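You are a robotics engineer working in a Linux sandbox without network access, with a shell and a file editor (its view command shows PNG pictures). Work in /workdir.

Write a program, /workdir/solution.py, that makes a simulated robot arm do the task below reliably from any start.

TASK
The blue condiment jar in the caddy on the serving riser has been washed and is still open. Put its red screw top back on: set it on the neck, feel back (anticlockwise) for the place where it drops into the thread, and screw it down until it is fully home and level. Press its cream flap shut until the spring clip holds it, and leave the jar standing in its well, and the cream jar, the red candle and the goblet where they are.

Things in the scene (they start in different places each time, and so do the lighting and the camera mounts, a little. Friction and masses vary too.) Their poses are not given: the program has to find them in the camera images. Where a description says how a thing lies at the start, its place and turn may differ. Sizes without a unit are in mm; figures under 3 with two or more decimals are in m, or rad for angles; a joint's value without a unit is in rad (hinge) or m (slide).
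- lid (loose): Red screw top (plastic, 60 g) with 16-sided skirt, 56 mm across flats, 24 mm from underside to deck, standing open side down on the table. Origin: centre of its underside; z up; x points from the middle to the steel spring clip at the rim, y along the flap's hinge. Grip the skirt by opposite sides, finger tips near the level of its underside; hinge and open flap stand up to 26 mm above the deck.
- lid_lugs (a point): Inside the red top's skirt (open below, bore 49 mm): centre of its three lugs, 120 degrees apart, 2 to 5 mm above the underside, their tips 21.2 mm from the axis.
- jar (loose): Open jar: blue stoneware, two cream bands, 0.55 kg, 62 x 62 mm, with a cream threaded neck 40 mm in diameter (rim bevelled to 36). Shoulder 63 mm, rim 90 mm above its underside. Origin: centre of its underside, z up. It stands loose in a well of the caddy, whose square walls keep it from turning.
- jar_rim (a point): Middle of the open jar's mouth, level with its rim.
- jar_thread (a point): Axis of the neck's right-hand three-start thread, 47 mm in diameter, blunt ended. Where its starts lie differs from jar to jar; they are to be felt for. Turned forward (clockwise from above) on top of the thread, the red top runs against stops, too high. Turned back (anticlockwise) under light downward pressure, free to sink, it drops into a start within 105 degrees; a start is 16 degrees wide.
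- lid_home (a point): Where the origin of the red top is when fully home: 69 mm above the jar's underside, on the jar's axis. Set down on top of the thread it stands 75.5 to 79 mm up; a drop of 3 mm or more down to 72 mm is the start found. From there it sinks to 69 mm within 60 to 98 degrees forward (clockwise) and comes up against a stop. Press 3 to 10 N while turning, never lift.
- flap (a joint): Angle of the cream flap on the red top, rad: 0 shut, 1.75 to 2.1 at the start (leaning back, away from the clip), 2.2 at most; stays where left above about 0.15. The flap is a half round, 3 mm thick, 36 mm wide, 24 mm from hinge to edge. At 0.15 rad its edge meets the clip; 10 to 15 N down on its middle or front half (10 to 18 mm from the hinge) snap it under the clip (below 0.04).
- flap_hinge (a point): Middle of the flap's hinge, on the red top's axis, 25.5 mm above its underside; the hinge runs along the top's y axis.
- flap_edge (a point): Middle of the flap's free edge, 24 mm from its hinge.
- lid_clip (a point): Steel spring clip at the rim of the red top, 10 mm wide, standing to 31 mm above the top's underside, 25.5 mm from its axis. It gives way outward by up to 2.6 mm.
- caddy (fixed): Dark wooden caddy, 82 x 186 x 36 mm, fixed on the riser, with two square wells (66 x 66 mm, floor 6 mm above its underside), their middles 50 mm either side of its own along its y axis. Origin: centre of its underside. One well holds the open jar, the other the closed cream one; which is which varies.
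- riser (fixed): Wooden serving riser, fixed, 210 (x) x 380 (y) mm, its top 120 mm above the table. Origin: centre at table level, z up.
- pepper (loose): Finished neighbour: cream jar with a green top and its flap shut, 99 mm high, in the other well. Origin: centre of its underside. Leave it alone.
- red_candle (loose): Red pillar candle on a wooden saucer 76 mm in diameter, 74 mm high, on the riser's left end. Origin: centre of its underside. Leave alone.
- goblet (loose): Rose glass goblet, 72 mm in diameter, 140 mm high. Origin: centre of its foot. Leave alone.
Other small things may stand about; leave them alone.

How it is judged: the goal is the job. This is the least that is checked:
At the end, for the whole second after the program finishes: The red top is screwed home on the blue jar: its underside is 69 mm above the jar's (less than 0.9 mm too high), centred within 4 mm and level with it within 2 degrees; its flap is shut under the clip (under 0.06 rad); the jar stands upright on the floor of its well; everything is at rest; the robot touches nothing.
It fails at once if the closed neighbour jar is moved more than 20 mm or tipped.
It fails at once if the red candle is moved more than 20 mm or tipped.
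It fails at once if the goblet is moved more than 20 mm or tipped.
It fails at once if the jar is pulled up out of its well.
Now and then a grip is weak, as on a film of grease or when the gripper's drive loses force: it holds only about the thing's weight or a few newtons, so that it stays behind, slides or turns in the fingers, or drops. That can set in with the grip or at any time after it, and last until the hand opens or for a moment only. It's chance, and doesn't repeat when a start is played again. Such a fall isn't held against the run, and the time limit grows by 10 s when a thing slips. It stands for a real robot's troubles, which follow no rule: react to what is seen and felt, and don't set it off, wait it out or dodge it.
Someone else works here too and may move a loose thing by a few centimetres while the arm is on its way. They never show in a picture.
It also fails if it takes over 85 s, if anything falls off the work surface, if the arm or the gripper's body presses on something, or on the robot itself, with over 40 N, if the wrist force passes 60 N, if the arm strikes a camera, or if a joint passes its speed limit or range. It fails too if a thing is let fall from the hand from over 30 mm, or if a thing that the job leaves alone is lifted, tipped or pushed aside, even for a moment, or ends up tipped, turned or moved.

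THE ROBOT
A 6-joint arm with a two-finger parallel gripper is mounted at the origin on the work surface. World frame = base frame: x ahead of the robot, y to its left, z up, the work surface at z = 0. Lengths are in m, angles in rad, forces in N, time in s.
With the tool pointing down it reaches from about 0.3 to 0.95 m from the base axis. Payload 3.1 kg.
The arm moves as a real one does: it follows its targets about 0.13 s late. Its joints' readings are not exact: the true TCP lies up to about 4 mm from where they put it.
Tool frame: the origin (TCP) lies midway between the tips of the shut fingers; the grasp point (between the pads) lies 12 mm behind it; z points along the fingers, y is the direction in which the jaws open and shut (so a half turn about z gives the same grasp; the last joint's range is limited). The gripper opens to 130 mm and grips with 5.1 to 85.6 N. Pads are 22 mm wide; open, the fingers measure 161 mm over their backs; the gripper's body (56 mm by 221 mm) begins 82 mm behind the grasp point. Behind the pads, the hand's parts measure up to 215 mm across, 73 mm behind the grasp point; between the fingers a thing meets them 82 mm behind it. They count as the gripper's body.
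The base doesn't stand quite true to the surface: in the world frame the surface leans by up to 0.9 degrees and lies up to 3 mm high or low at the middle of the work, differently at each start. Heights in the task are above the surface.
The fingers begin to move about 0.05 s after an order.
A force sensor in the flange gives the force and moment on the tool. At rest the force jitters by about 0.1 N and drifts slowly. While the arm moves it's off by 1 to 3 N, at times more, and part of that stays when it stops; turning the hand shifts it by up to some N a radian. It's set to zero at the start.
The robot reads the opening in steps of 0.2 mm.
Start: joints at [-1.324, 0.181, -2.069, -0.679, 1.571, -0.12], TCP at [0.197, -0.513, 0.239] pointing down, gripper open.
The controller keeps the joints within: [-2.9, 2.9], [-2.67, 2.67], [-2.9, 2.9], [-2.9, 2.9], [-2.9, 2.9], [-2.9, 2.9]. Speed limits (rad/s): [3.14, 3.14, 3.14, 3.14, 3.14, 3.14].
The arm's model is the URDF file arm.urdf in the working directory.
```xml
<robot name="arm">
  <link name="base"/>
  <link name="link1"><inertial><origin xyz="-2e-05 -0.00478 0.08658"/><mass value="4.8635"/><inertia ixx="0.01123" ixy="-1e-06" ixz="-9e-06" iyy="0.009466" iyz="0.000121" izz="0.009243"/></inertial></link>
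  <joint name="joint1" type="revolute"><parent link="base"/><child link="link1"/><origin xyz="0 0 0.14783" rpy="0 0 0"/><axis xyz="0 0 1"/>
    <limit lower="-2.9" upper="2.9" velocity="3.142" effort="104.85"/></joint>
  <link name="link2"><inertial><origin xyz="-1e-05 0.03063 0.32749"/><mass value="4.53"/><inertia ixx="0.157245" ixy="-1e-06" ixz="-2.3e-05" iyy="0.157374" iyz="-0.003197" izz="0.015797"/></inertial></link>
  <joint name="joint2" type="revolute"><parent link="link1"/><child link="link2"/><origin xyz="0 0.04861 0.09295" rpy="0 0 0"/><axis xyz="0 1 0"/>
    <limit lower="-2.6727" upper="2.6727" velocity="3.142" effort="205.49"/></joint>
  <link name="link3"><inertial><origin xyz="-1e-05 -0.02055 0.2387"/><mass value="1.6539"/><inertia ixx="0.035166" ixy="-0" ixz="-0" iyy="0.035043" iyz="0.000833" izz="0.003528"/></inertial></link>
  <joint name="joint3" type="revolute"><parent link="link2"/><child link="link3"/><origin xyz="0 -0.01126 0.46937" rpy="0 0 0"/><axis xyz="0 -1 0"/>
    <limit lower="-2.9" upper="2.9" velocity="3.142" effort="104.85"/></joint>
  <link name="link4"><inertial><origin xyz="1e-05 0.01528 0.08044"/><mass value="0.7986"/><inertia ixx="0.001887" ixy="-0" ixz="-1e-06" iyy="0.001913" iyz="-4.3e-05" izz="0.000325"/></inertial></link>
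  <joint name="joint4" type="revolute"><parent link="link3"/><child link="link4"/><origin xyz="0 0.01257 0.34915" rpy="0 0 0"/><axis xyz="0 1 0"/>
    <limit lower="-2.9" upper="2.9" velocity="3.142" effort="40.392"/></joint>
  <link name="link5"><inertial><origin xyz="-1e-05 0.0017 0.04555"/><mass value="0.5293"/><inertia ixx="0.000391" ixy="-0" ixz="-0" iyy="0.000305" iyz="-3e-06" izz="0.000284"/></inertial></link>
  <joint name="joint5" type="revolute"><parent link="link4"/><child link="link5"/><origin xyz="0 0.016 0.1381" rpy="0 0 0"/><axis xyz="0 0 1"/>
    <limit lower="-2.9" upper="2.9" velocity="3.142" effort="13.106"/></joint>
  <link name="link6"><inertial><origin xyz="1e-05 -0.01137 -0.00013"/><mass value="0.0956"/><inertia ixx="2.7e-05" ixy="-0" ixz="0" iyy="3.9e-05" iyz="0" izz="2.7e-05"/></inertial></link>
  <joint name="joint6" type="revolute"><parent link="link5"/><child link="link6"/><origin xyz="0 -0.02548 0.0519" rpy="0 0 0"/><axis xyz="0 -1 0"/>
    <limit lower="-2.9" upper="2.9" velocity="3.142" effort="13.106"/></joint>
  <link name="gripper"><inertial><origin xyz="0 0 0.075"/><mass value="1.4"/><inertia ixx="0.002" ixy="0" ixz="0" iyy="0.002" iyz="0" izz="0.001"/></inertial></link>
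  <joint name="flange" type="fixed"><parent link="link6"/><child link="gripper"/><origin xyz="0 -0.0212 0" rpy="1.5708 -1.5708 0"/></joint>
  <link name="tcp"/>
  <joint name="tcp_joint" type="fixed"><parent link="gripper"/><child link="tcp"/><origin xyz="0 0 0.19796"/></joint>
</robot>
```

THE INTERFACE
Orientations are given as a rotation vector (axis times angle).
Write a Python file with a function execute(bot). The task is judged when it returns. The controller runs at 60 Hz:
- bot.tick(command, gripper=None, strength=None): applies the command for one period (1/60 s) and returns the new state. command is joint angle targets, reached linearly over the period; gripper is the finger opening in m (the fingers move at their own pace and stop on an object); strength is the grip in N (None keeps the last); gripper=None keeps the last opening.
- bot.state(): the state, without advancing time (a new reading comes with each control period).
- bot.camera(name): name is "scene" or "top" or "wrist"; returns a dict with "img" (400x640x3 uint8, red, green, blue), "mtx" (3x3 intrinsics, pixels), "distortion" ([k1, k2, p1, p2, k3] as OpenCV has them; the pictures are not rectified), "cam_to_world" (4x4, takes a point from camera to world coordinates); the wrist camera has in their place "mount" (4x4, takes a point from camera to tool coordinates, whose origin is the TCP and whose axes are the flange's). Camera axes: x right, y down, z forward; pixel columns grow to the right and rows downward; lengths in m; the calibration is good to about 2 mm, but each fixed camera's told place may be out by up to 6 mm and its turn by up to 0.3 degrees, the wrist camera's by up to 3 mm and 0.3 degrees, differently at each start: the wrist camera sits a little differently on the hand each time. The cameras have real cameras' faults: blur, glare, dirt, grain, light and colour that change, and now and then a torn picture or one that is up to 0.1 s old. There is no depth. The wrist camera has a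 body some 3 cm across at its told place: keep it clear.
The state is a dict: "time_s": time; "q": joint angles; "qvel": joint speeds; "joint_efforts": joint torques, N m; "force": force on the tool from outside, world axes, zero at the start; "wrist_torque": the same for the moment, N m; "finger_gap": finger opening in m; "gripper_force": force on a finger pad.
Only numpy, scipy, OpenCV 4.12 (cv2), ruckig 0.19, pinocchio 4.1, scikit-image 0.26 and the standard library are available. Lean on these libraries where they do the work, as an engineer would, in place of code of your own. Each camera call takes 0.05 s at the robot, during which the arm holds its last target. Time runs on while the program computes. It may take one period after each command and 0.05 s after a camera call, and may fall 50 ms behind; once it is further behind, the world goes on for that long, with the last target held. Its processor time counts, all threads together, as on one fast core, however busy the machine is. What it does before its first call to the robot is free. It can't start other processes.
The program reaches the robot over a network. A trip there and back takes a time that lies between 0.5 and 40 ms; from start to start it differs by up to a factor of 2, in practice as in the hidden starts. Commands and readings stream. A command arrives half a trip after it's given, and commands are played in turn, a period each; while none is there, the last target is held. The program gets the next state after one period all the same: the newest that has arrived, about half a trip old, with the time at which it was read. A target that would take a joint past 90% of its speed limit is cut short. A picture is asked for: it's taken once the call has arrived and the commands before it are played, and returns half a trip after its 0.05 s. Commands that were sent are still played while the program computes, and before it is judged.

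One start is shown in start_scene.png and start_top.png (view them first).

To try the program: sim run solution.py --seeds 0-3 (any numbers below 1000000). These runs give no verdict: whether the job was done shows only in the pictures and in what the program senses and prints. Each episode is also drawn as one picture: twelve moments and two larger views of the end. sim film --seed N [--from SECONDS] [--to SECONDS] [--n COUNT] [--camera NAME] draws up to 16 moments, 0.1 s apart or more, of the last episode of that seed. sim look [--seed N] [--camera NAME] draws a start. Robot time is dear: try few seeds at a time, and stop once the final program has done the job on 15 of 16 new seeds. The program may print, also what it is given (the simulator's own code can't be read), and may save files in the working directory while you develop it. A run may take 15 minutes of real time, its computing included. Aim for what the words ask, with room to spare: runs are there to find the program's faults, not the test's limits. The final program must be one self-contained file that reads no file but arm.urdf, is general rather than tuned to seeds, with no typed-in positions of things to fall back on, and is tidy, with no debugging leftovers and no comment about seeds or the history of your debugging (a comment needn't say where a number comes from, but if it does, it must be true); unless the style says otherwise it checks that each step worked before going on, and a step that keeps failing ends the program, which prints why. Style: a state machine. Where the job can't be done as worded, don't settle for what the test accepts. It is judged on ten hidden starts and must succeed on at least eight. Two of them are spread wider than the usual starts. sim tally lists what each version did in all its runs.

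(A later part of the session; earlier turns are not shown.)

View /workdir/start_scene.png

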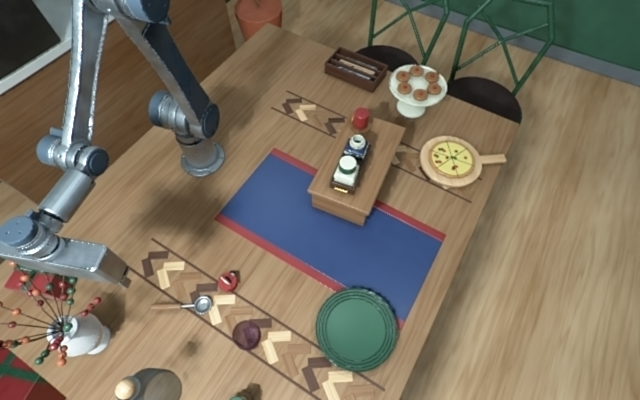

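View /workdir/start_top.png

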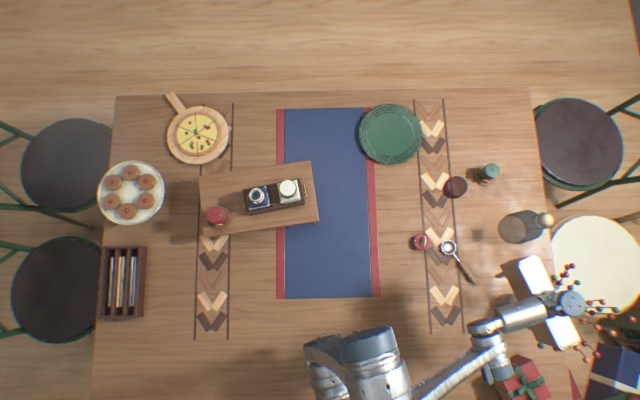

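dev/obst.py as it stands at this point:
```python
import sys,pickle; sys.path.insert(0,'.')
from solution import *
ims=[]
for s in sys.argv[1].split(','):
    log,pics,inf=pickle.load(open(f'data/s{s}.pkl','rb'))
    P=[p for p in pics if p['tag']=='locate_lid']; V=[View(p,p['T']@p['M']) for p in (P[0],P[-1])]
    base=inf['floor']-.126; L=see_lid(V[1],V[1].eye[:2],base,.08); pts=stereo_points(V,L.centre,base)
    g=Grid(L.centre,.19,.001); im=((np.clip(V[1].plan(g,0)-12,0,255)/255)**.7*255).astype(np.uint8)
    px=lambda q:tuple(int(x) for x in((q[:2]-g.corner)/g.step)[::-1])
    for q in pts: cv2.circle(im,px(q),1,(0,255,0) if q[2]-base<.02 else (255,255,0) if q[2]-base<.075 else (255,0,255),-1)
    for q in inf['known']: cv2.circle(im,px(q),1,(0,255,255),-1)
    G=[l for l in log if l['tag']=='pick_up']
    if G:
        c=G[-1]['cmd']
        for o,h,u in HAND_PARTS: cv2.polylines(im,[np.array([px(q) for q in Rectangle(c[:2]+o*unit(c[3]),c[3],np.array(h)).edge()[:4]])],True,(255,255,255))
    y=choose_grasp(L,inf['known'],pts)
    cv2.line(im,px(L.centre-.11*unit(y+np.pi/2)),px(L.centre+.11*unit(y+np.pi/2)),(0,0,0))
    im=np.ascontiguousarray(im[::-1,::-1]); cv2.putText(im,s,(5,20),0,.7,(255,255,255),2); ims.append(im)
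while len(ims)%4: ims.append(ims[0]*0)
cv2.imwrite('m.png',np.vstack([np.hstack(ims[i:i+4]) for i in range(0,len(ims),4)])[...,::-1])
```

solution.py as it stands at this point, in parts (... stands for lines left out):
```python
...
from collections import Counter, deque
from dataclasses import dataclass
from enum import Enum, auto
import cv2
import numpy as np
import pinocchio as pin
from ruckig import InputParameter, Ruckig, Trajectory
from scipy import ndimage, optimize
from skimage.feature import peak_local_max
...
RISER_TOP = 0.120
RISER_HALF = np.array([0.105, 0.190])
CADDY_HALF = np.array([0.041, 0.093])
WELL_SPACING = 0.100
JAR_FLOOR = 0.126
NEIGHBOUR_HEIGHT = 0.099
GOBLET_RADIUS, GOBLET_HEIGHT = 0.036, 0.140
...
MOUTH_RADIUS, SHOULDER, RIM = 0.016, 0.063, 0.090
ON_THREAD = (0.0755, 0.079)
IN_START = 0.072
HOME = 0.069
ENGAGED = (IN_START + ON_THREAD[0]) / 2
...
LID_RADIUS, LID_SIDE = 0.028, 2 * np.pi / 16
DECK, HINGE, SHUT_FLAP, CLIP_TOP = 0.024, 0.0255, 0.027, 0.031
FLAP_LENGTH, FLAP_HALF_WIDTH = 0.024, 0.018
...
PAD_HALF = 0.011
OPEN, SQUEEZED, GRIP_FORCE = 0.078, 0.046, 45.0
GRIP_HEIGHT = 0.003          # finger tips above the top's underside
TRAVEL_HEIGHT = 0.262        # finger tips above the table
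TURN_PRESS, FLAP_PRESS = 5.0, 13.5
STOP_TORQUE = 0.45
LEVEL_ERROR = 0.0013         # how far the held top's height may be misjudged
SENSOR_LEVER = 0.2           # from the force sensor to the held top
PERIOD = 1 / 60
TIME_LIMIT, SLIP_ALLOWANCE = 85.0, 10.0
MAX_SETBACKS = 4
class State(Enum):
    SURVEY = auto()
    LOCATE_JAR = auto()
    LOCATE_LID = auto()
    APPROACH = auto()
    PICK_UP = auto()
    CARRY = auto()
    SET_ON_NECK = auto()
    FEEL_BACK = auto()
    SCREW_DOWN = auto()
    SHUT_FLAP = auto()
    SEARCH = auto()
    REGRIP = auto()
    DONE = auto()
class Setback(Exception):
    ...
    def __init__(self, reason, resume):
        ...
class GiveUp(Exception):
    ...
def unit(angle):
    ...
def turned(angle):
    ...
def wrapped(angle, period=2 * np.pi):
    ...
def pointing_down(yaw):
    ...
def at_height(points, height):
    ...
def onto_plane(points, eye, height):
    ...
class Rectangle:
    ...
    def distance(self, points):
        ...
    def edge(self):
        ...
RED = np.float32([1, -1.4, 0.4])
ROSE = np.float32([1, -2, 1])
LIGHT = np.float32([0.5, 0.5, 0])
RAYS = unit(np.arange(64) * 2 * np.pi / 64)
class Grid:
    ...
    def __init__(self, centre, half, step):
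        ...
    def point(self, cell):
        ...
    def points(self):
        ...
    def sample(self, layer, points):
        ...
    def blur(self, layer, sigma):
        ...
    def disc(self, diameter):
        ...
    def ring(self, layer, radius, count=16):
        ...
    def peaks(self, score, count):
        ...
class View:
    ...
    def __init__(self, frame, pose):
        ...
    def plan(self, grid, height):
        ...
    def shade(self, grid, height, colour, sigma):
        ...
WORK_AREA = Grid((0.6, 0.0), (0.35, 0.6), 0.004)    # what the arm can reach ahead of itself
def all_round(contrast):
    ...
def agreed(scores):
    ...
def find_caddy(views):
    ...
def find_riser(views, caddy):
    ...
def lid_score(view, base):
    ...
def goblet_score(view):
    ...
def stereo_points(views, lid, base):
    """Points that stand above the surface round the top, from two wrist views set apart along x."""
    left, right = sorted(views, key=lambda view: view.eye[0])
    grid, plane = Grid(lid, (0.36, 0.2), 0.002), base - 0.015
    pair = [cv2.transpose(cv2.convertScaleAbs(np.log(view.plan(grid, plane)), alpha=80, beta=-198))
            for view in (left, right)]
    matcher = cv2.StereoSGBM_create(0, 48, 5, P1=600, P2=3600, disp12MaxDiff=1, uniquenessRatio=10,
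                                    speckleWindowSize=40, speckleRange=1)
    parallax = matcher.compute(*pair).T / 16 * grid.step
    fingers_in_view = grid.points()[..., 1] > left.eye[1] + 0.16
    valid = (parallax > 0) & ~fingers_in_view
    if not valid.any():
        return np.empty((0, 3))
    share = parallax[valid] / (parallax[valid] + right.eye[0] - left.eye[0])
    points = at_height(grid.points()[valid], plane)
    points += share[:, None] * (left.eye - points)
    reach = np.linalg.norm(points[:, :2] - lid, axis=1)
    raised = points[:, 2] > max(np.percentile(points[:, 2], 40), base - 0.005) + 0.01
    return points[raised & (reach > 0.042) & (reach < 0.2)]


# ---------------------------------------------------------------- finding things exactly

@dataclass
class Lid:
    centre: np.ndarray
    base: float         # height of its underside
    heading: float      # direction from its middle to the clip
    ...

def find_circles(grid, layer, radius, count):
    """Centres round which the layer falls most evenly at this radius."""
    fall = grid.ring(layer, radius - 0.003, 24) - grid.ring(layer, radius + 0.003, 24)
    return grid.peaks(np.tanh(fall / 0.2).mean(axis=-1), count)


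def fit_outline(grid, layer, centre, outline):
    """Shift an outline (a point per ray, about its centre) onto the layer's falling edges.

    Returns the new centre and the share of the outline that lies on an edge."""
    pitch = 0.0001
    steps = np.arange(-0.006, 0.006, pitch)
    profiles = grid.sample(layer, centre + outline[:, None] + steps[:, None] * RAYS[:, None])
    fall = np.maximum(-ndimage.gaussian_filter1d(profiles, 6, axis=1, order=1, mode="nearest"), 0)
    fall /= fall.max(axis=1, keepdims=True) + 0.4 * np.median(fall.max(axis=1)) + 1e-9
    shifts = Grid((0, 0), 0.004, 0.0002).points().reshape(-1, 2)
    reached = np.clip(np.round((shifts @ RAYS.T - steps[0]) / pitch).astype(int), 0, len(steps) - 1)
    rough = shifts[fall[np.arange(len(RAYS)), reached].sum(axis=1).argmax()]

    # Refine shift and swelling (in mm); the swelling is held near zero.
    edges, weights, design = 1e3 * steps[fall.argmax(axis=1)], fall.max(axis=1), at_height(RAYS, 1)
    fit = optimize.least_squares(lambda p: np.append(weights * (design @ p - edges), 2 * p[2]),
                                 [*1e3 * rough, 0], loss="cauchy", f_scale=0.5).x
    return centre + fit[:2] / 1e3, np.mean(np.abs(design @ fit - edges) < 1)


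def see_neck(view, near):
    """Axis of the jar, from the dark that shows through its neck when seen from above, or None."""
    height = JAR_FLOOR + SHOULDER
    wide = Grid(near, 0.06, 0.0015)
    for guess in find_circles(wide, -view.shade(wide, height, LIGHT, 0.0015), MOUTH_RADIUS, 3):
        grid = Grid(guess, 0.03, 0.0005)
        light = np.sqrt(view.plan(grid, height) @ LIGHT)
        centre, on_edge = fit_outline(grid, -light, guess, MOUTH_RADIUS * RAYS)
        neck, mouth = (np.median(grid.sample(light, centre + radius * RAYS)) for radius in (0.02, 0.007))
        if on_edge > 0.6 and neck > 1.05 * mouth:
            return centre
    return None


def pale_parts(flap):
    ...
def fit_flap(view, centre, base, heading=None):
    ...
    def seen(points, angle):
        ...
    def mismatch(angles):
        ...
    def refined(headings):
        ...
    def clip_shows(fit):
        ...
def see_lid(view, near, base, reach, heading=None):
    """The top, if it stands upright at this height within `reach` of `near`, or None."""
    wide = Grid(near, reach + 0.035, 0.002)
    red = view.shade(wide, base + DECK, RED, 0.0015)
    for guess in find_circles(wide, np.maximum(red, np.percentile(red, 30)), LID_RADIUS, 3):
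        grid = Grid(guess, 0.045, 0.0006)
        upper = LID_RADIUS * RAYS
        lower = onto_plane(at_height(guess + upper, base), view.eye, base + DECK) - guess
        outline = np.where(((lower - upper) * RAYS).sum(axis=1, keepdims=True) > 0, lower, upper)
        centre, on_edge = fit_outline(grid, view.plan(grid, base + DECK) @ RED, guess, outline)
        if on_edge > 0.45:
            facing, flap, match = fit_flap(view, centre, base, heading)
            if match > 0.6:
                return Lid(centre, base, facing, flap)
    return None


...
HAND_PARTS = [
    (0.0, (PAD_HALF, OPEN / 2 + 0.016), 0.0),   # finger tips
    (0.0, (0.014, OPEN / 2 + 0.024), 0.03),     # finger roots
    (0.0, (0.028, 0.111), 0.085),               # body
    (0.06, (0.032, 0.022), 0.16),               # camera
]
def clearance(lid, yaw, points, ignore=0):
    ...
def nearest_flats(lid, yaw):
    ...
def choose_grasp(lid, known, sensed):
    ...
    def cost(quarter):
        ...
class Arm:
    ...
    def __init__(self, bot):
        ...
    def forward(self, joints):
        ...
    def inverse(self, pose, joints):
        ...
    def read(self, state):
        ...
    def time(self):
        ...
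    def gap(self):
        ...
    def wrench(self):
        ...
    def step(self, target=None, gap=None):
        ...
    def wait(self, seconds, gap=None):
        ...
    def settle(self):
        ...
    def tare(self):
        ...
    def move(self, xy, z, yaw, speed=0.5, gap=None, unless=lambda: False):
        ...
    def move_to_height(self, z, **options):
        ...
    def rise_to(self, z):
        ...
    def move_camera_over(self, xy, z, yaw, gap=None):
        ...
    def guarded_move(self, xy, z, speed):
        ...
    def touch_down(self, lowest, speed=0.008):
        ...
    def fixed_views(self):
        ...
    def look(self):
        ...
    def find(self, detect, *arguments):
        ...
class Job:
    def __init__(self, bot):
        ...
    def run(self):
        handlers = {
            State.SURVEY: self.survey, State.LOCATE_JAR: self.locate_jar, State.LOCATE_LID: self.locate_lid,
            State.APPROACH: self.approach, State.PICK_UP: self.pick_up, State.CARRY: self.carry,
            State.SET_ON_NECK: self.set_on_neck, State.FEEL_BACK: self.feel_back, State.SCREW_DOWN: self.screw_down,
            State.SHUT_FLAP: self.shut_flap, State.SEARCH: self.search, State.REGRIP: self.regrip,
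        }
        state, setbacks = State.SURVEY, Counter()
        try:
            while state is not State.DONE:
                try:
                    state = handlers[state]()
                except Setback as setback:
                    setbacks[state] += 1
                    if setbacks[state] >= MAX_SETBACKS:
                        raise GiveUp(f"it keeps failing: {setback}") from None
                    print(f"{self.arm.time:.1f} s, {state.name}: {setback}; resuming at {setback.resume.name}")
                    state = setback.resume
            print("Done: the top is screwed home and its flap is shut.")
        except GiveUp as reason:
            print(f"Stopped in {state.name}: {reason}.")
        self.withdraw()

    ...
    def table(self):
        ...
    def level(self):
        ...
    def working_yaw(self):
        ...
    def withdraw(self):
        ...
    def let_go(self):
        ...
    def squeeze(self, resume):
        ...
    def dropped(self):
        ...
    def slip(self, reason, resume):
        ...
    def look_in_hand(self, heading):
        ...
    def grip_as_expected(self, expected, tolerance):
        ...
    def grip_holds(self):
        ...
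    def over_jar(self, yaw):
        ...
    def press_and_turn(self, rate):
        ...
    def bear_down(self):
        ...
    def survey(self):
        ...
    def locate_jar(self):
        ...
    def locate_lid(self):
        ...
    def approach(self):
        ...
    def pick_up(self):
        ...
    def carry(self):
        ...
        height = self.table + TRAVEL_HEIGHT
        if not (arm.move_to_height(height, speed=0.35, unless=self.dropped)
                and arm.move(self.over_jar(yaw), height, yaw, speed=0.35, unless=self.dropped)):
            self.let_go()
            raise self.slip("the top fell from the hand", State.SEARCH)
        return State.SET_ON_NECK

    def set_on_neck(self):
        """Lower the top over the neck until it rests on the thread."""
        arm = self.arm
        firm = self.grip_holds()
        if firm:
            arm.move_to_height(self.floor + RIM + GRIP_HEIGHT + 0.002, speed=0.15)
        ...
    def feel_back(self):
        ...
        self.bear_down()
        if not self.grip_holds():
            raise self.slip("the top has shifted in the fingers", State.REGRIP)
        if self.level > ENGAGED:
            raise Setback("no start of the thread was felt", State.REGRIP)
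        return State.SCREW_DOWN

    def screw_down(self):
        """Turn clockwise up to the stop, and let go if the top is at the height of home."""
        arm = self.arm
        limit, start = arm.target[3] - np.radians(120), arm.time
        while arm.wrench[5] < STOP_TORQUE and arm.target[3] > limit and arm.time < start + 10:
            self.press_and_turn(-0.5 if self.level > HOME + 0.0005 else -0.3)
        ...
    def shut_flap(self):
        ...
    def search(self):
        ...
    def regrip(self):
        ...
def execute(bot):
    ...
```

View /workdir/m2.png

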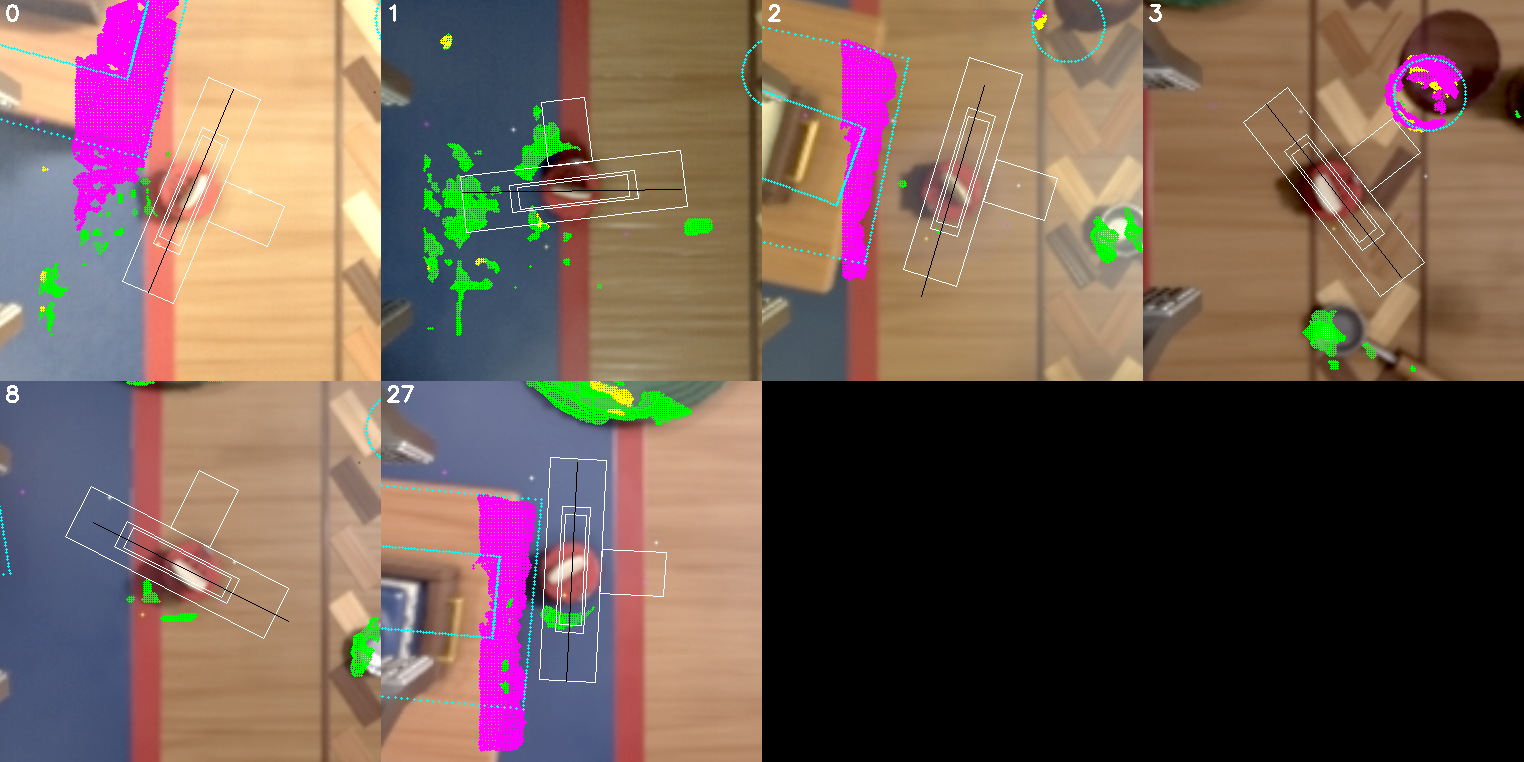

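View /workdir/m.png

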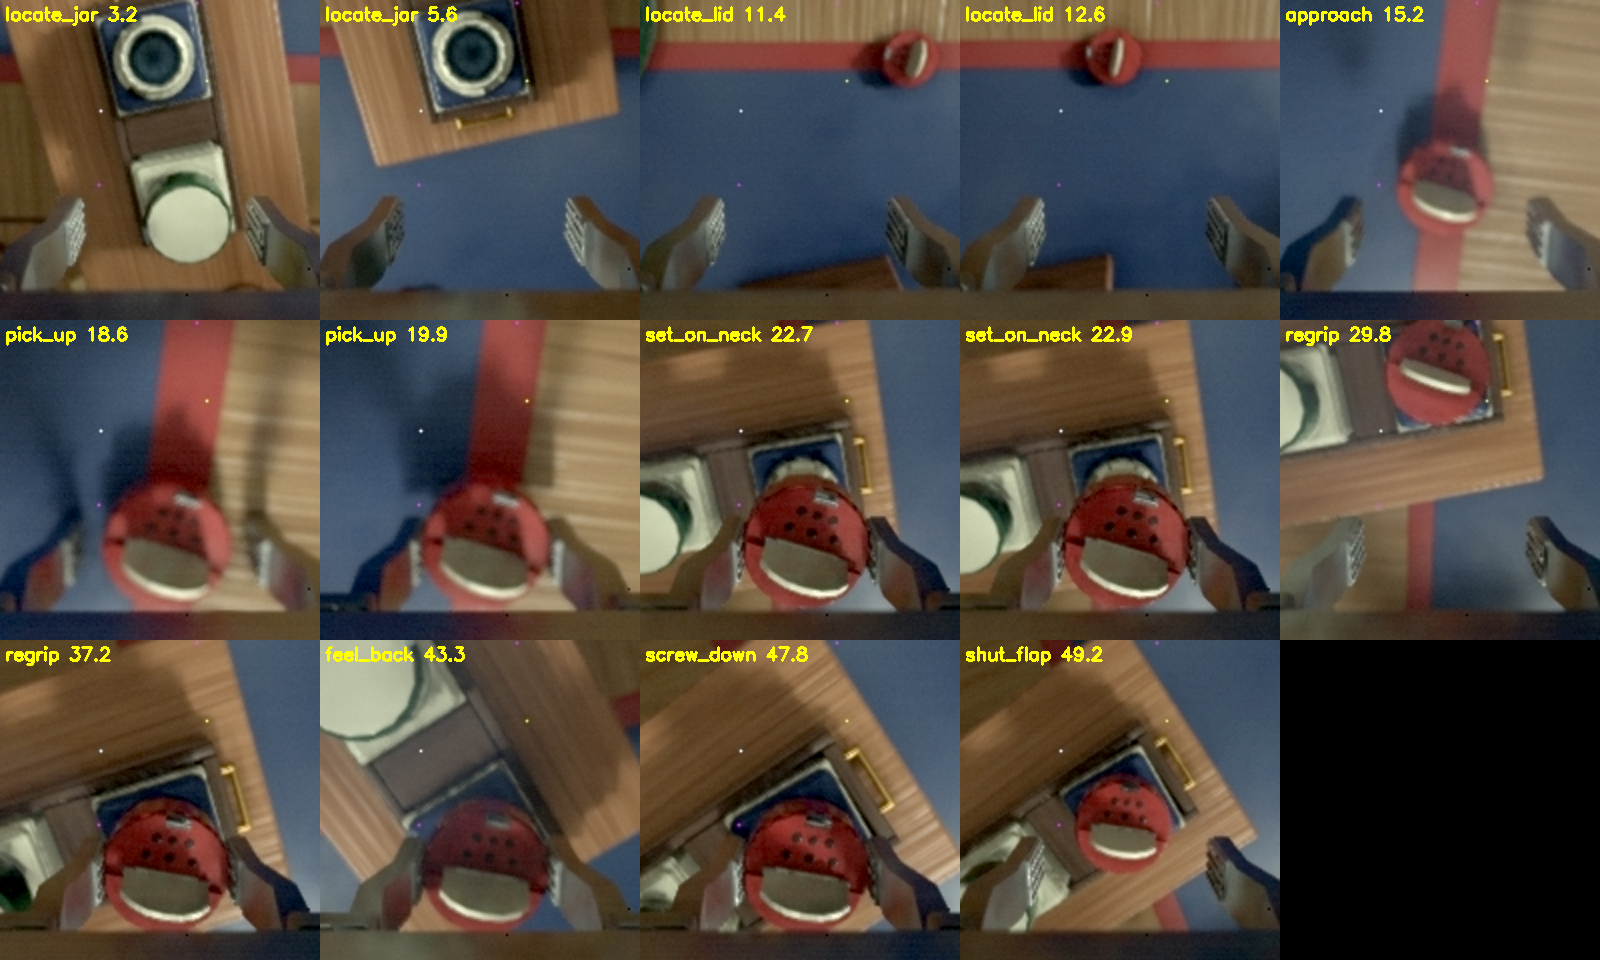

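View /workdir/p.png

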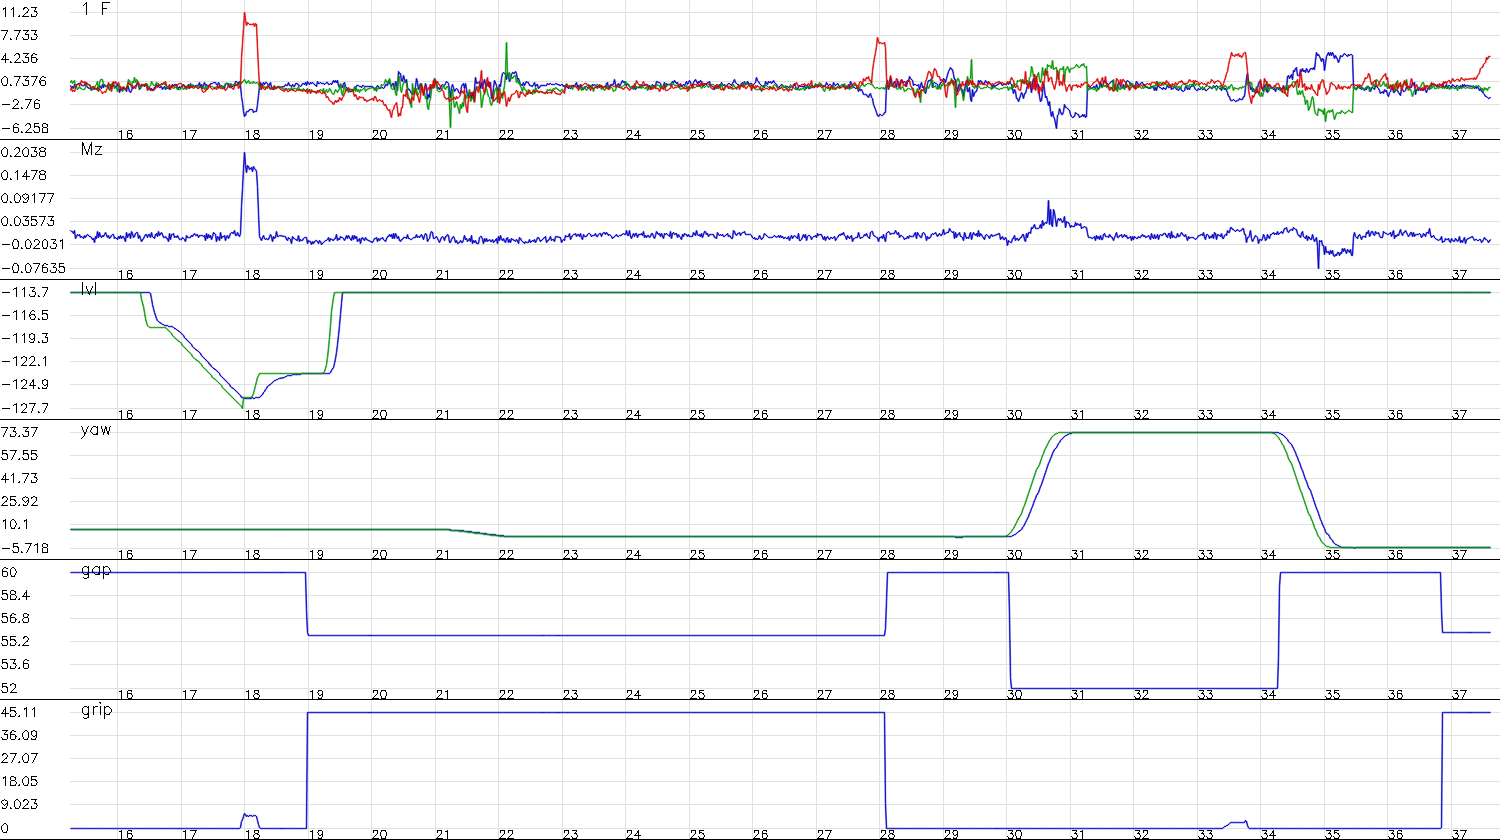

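```bash
cd /workdir; python3 - <<'E'
s=open('solution.py').read()
a=s.index("    parallax = matcher.compute"); b=s.index("# ---------------------------------------------------------------- finding things exactly")
s=s[:a]+'''    disparity = matcher.compute(*pair).astype(np.float32) / 16
    rows, columns = np.indices(disparity.shape, dtype=np.float32)

    def misfit(shift):
        moved = cv2.remap(pair[1], columns - shift, rows, cv2.INTER_LINEAR)
        difference = pair[0].astype(np.float32) - moved
        return cv2.blur(np.abs(difference - np.median(difference[::4, ::4], axis=(0, 1))).mean(axis=-1), (3, 3))

    # Keep only what the flat surface cannot explain, and nothing from where the fingers show.
    baseline = right.eye[0] - left.eye[0]
    level = baseline * (base - plane) / (left.eye[2] - base) / grid.step
    flat = np.min([misfit(np.float32(level + error)) for error in (-1.5, -0.75, 0, 0.75, 1.5)], axis=0)
    valid = ((disparity > level + 1.5) & (flat > 1.5 * misfit(disparity) + 4)).T
    valid &= grid.points()[..., 1] < left.eye[1] + 0.16
    parallax = disparity.T[valid] * grid.step
    points = at_height(grid.points()[valid], plane)
    points += (parallax / (parallax + baseline))[:, None] * (left.eye - points)
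    reach = np.linalg.norm(points[:, :2] - lid, axis=1)
    return points[(reach > 0.042) & (reach < 0.2)]


'''+s[b:]
open('solution.py','w').write(s)
E
python3 dev/obst.py 0,1,2,3,8,27
cat > dev/ecc.py <<'E'
import sys,pickle,time; sys.path.insert(0,'.')
from solution import *
np.set_printoptions(precision=1,suppress=True)
G=Grid((0,0),.034,.0005); tool=np.eye(4); tool[:3,:3]=pointing_down(0); tool[2,3]=GRIP_HEIGHT
def pale(p):
    red=View(p,tool@p['M']).shade(G,DECK,RED,.0007); deck=np.linalg.norm(G.points(),axis=-1)<.025
    lo,hi=np.percentile(red[deck],(4,55)); return np.clip((hi-red)/(hi-lo+1e-6),0,1).astype(np.float32)
mask=(np.linalg.norm(G.points(),axis=-1)<.025).astype(np.uint8)
ims=[]
for s in sys.argv[1].split(','):
    log,pics,inf=pickle.load(open(f'data/s{s}.pkl','rb'))
    P=[p for p in pics if p['tag'] in('pick_up','set_on_neck','feel_back','screw_down')]
    ref=pale(P[1]); print(s,end=' '); row=[]
    for p in P[:5]:
        a=pale(p); row.append(a); t=time.process_time()
        cc,W=cv2.findTransformECC(a,ref,np.eye(2,3,dtype=np.float32),cv2.MOTION_EUCLIDEAN,(3,30,1e-4),mask,3)
        c=(np.array(G.shape)-1)/2; print('|',p['tag'][:4],'%.2f'%cc,((W@[*c,1]-c)*.5)[::-1],'%.1f'%np.degrees(np.arcsin(W[1,0])),end=' ')
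    print(); ims.append(np.hstack(row))
cv2.imwrite('m2.png',np.vstack(ims)*255)
E
python3 dev/ecc.py 0,1,2,3,8,27
```

View /workdir/m.png

View /workdir/m2.png

```text
0 | pick 1.00 [ 0.1 -0.2] -0.0 | pick 1.00 [-0. -0.] -0.0 | set_ 0.95 [0.8 1.7] 0.8 | feel 0.92 [1.1 1. ] 3.1 | scre 0.99 [-0.3  0. ] 0.1 
1 | pick 1.00 [0.4 0.8] 0.1 | pick 1.00 [-0. -0.] 0.0 | set_ 0.99 [-0.1 -0. ] 1.3 | set_ 0.99 [-0.1 -0. ] 1.3 | feel 0.98 [ 1.8 -1.3] 9.3 
2 | pick 1.00 [0.4 0.2] -0.1 | pick 1.00 [-0.  0.] -0.0 | set_ 0.84 [ 0.3 -0.8] -0.1 | feel 0.89 [ 0.2 -1. ] -0.2 | scre 0.83 [ 0.5 -1.2] 0.8 
3 | pick 1.00 [0.4 0.4] -0.1 | pick 1.00 [0. 0.] 0.0 | set_ 0.96 [0.7 0.8] -2.1 | feel 0.99 [1.  0.2] -1.7 | scre 0.97 [0.7 0.4] -1.9 
8 | pick 1.00 [-0.6 -0. ] -0.5 | pick 1.00 [-0. -0.] 0.0 | set_ 0.98 [0.2 0.1] -2.6 | feel 0.98 [0.5 0.1] -2.2 | scre 0.99 [-0.   0.1] -0.7 
27 | pick 1.00 [0.  0.6] -0.1 | pick 1.00 [ 0. -0.] 0.0 | set_ 0.98 [1.3 0.4] -1.0 | feel 0.98 [1.7 0.7] -0.8 | scre 0.99 [0.8 0.5] -1.1 
[ WARN:0@0.529] global loadsave.cpp:1063 imwrite_ Unsupported depth image for selected encoder is fallbacked to CV_8U.
```

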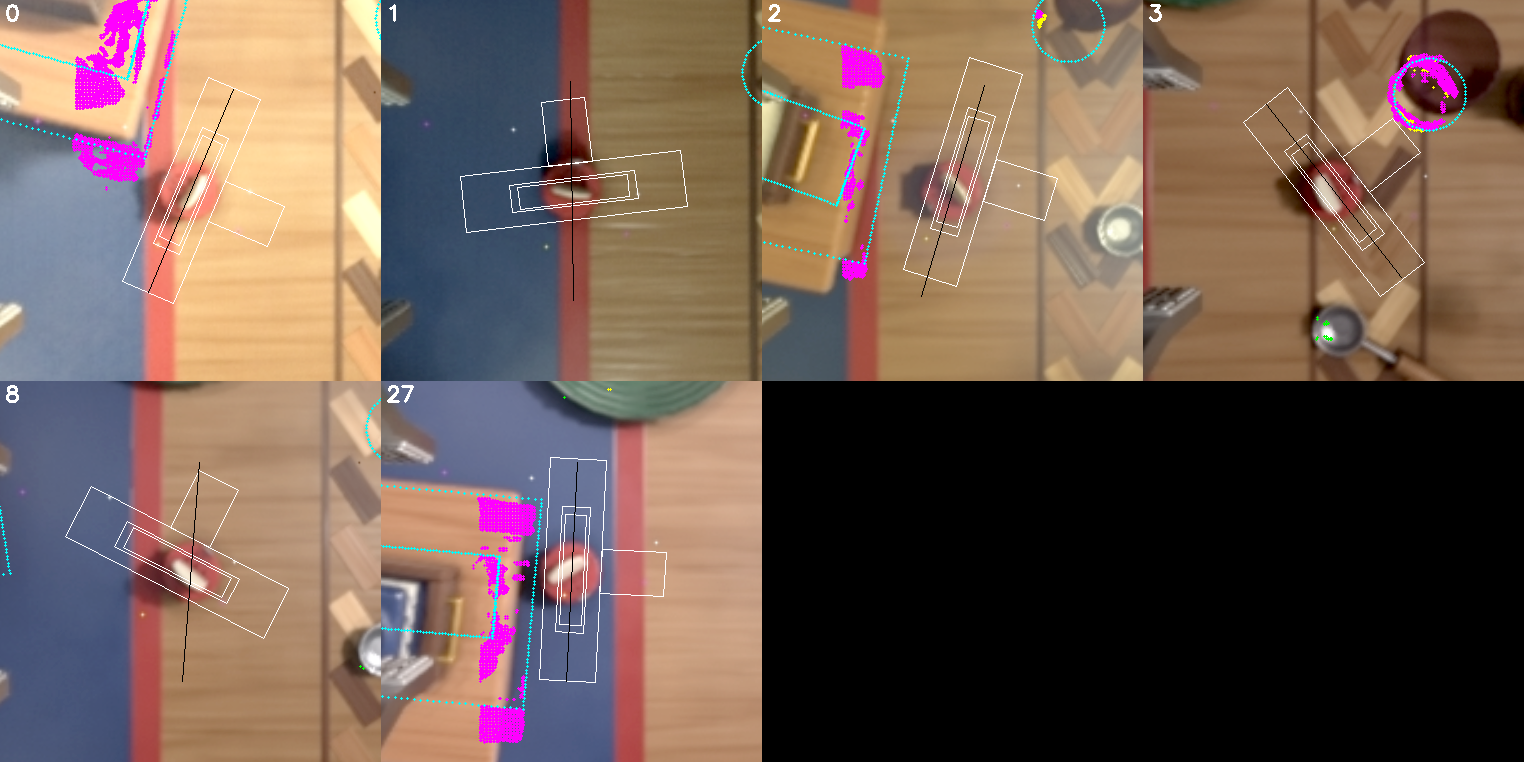

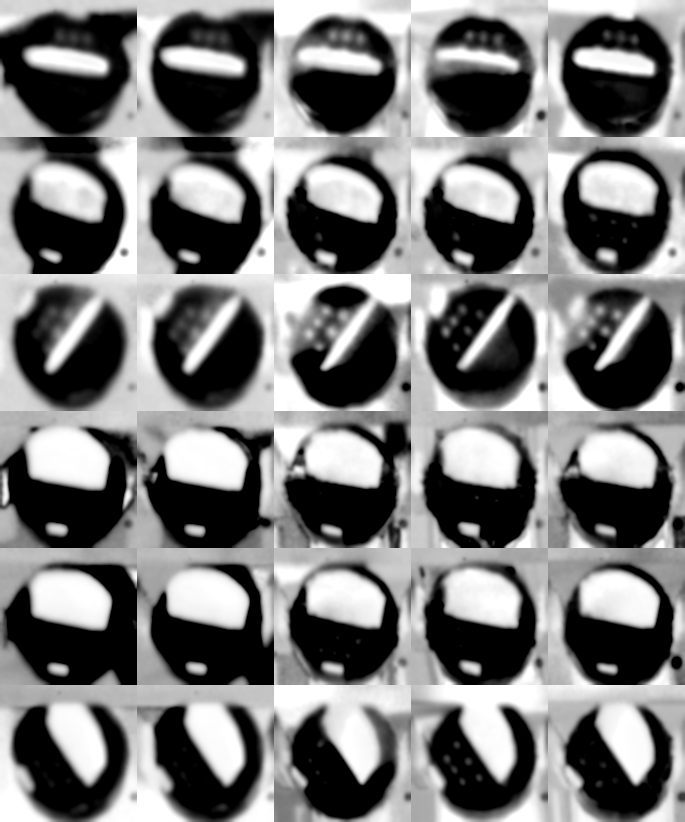

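```bash
cd /workdir; python3 - <<'E'
s=open('solution.py').read()
a=s.index("    # Keep only what the flat"); b=s.index("    parallax = disparity.T[valid]")
s=s[:a]+'''    # Keep only what the flat surface cannot explain, and nothing from where the fingers show.
    baseline = right.eye[0] - left.eye[0]
    expected = baseline * (base - plane) / (left.eye[2] - base) / grid.step
    level = np.median(np.append(disparity[np.abs(disparity - expected) < 1.5], expected))
    flat = np.min([misfit(np.float32(level + error)) for error in (-0.5, 0, 0.5)], axis=0)
    valid = ((disparity > level + 1.2) & (flat > 1.2 * misfit(disparity) + 1.5)).T
    valid &= grid.points()[..., 1] < left.eye[1] + 0.16
'''+s[b:]

a=s.index("def fit_outline"); b=s.index("def see_neck")
s=s[:a]+'''def fit_outline(grid, layer, centre, outline, normals):
    """Shift an outline (points about its centre, with outward normals) onto the layer's falling edges.

    Returns the new centre and the share of the outline that lies on an edge."""
    pitch = 0.0001
    steps = np.arange(-0.006, 0.006, pitch)
    profiles = grid.sample(layer, centre + outline[:, None] + steps[:, None] * normals[:, None])
    fall = np.maximum(-ndimage.gaussian_filter1d(profiles, 6, axis=1, order=1, mode="nearest"), 0)
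    fall /= fall.max(axis=1, keepdims=True) + 0.4 * np.median(fall.max(axis=1)) + 1e-9
    shifts = Grid((0, 0), 0.004, 0.0002).points().reshape(-1, 2)
    reached = np.clip(np.round((shifts @ normals.T - steps[0]) / pitch).astype(int), 0, len(steps) - 1)
    rough = shifts[fall[np.arange(len(normals)), reached].sum(axis=1).argmax()]

    # Refine shift and swelling (in mm); the swelling is held near zero.
    edges, weights, design = 1e3 * steps[fall.argmax(axis=1)], fall.max(axis=1), at_height(normals, 1)
    fit = optimize.least_squares(lambda p: np.append(weights * (design @ p - edges), 2 * p[2]),
                                 [*1e3 * rough, 0], loss="cauchy", f_scale=0.5).x
    return centre + fit[:2] / 1e3, np.mean(np.abs(design @ fit - edges) < 1)


'''+s[b:]
s=s.replace("guess, MOUTH_RADIUS * RAYS)","guess, MOUTH_RADIUS * RAYS, RAYS)")
s=s.replace('''        outline = np.where(((lower - upper) * RAYS).sum(axis=1, keepdims=True) > 0, lower, upper)
        centre, on_edge = fit_outline(grid, view.plan(grid, base + DECK) @ RED, guess, outline)
''','''        foot_shows = ((lower - upper) * RAYS).sum(axis=1) > 0.002
        outline, normals = np.vstack([upper, lower[foot_shows]]), np.vstack([RAYS, RAYS[foot_shows]])
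        centre, on_edge = fit_outline(grid, view.plan(grid, base + DECK) @ RED, guess, outline, normals)
''')
open('solution.py','w').write(s)
E
python3 dev/obst.py 0,1,2,3,8,27; cp m.png m2.png
cat > dev/inhand.py <<'E'
import sys,pickle,time; sys.path.insert(0,'.')
from solution import *
import solution as S
np.set_printoptions(precision=1,suppress=True)
tool=np.eye(4); tool[:3,:3]=pointing_down(0); tool[2,3]=GRIP_HEIGHT
fo=S.fit_outline; last={}
def f2(*a):
    r=fo(*a); last['o']=r[0]+a[3]; last['s']=r[1]; return r
S.fit_outline=f2
ims=[]
for s in sys.argv[1].split(','):
    log,pics,inf=pickle.load(open(f'data/s{s}.pkl','rb'))
    P=[p for p in pics if p['tag'] in('pick_up','set_on_neck','feel_back','screw_down')]
    print(s,end=' '); row=[]
    for p in P[:5]:
        v=View(p,tool@p['M']); L=see_lid(v,np.zeros(2),0,.01)
        print('|',p['tag'][:4],*(('None',) if L is None else (L.centre*1e3,'%.0f %.2f'%(np.degrees(wrapped(L.heading)),last['s']))),end=' ')
        g=Grid((0,0),.045,.0003); im=((np.clip(v.plan(g,DECK)-12,0,255)/255)**.7*255).astype(np.uint8); row.append(im)
        for q in last['o']: cv2.circle(im,tuple(int(round(x)) for x in((q-g.corner)/g.step)[::-1]),1,(0,255,0),-1)
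    print(); ims.append(np.hstack((row+row)[:5]))
cv2.imwrite('m.png',np.vstack(ims)[...,::-1])
E
python3 dev/inhand.py 0,1,2,3,8,27
```

View /workdir/m2.png

View /workdir/m.png

```text
0 | pick [0.2 0.5] 172 0.67 | pick [0.5 0.6] 172 0.63 | set_ [ 0.5 -0.8] 173 0.59 | feel [0.8 0.1] 175 0.51 | scre [1.3 0.2] 173 0.75 
1 | pick None | pick None | set_ [2.9 0.1] -19 0.75 | set_ [3.  0.2] -19 0.70 | feel [0.4 0.1] -11 0.80 
2 | pick [-0.3  0.7] -127 0.66 | pick [-0.1  1.1] -128 0.69 | set_ [-0.1  0.1] -124 0.61 | feel [-0.   1.3] -127 0.69 | scre None 
3 | pick [ 0.3 -0.7] -11 0.45 | pick None | set_ [ 0.6 -0.3] -12 0.65 | feel [0.8 0.4] -11 0.73 | scre [ 0.6 -0.4] -12 0.63 
8 | pick [1.2 0.4] -11 0.51 | pick [ 0.4 -0. ] -11 0.48 | set_ [1.2 0.3] -13 0.65 | feel [1.  0.8] -13 0.75 | scre [1.1 0.3] -12 0.48 
27 | pick [0.3 1. ] -57 0.63 | pick [0.7 1.5] -56 0.63 | set_ [0.7 0.8] -58 0.48 | feel [0.2 1.4] -58 0.59 | scre [-0.2 -0.3] -58 0.46
```

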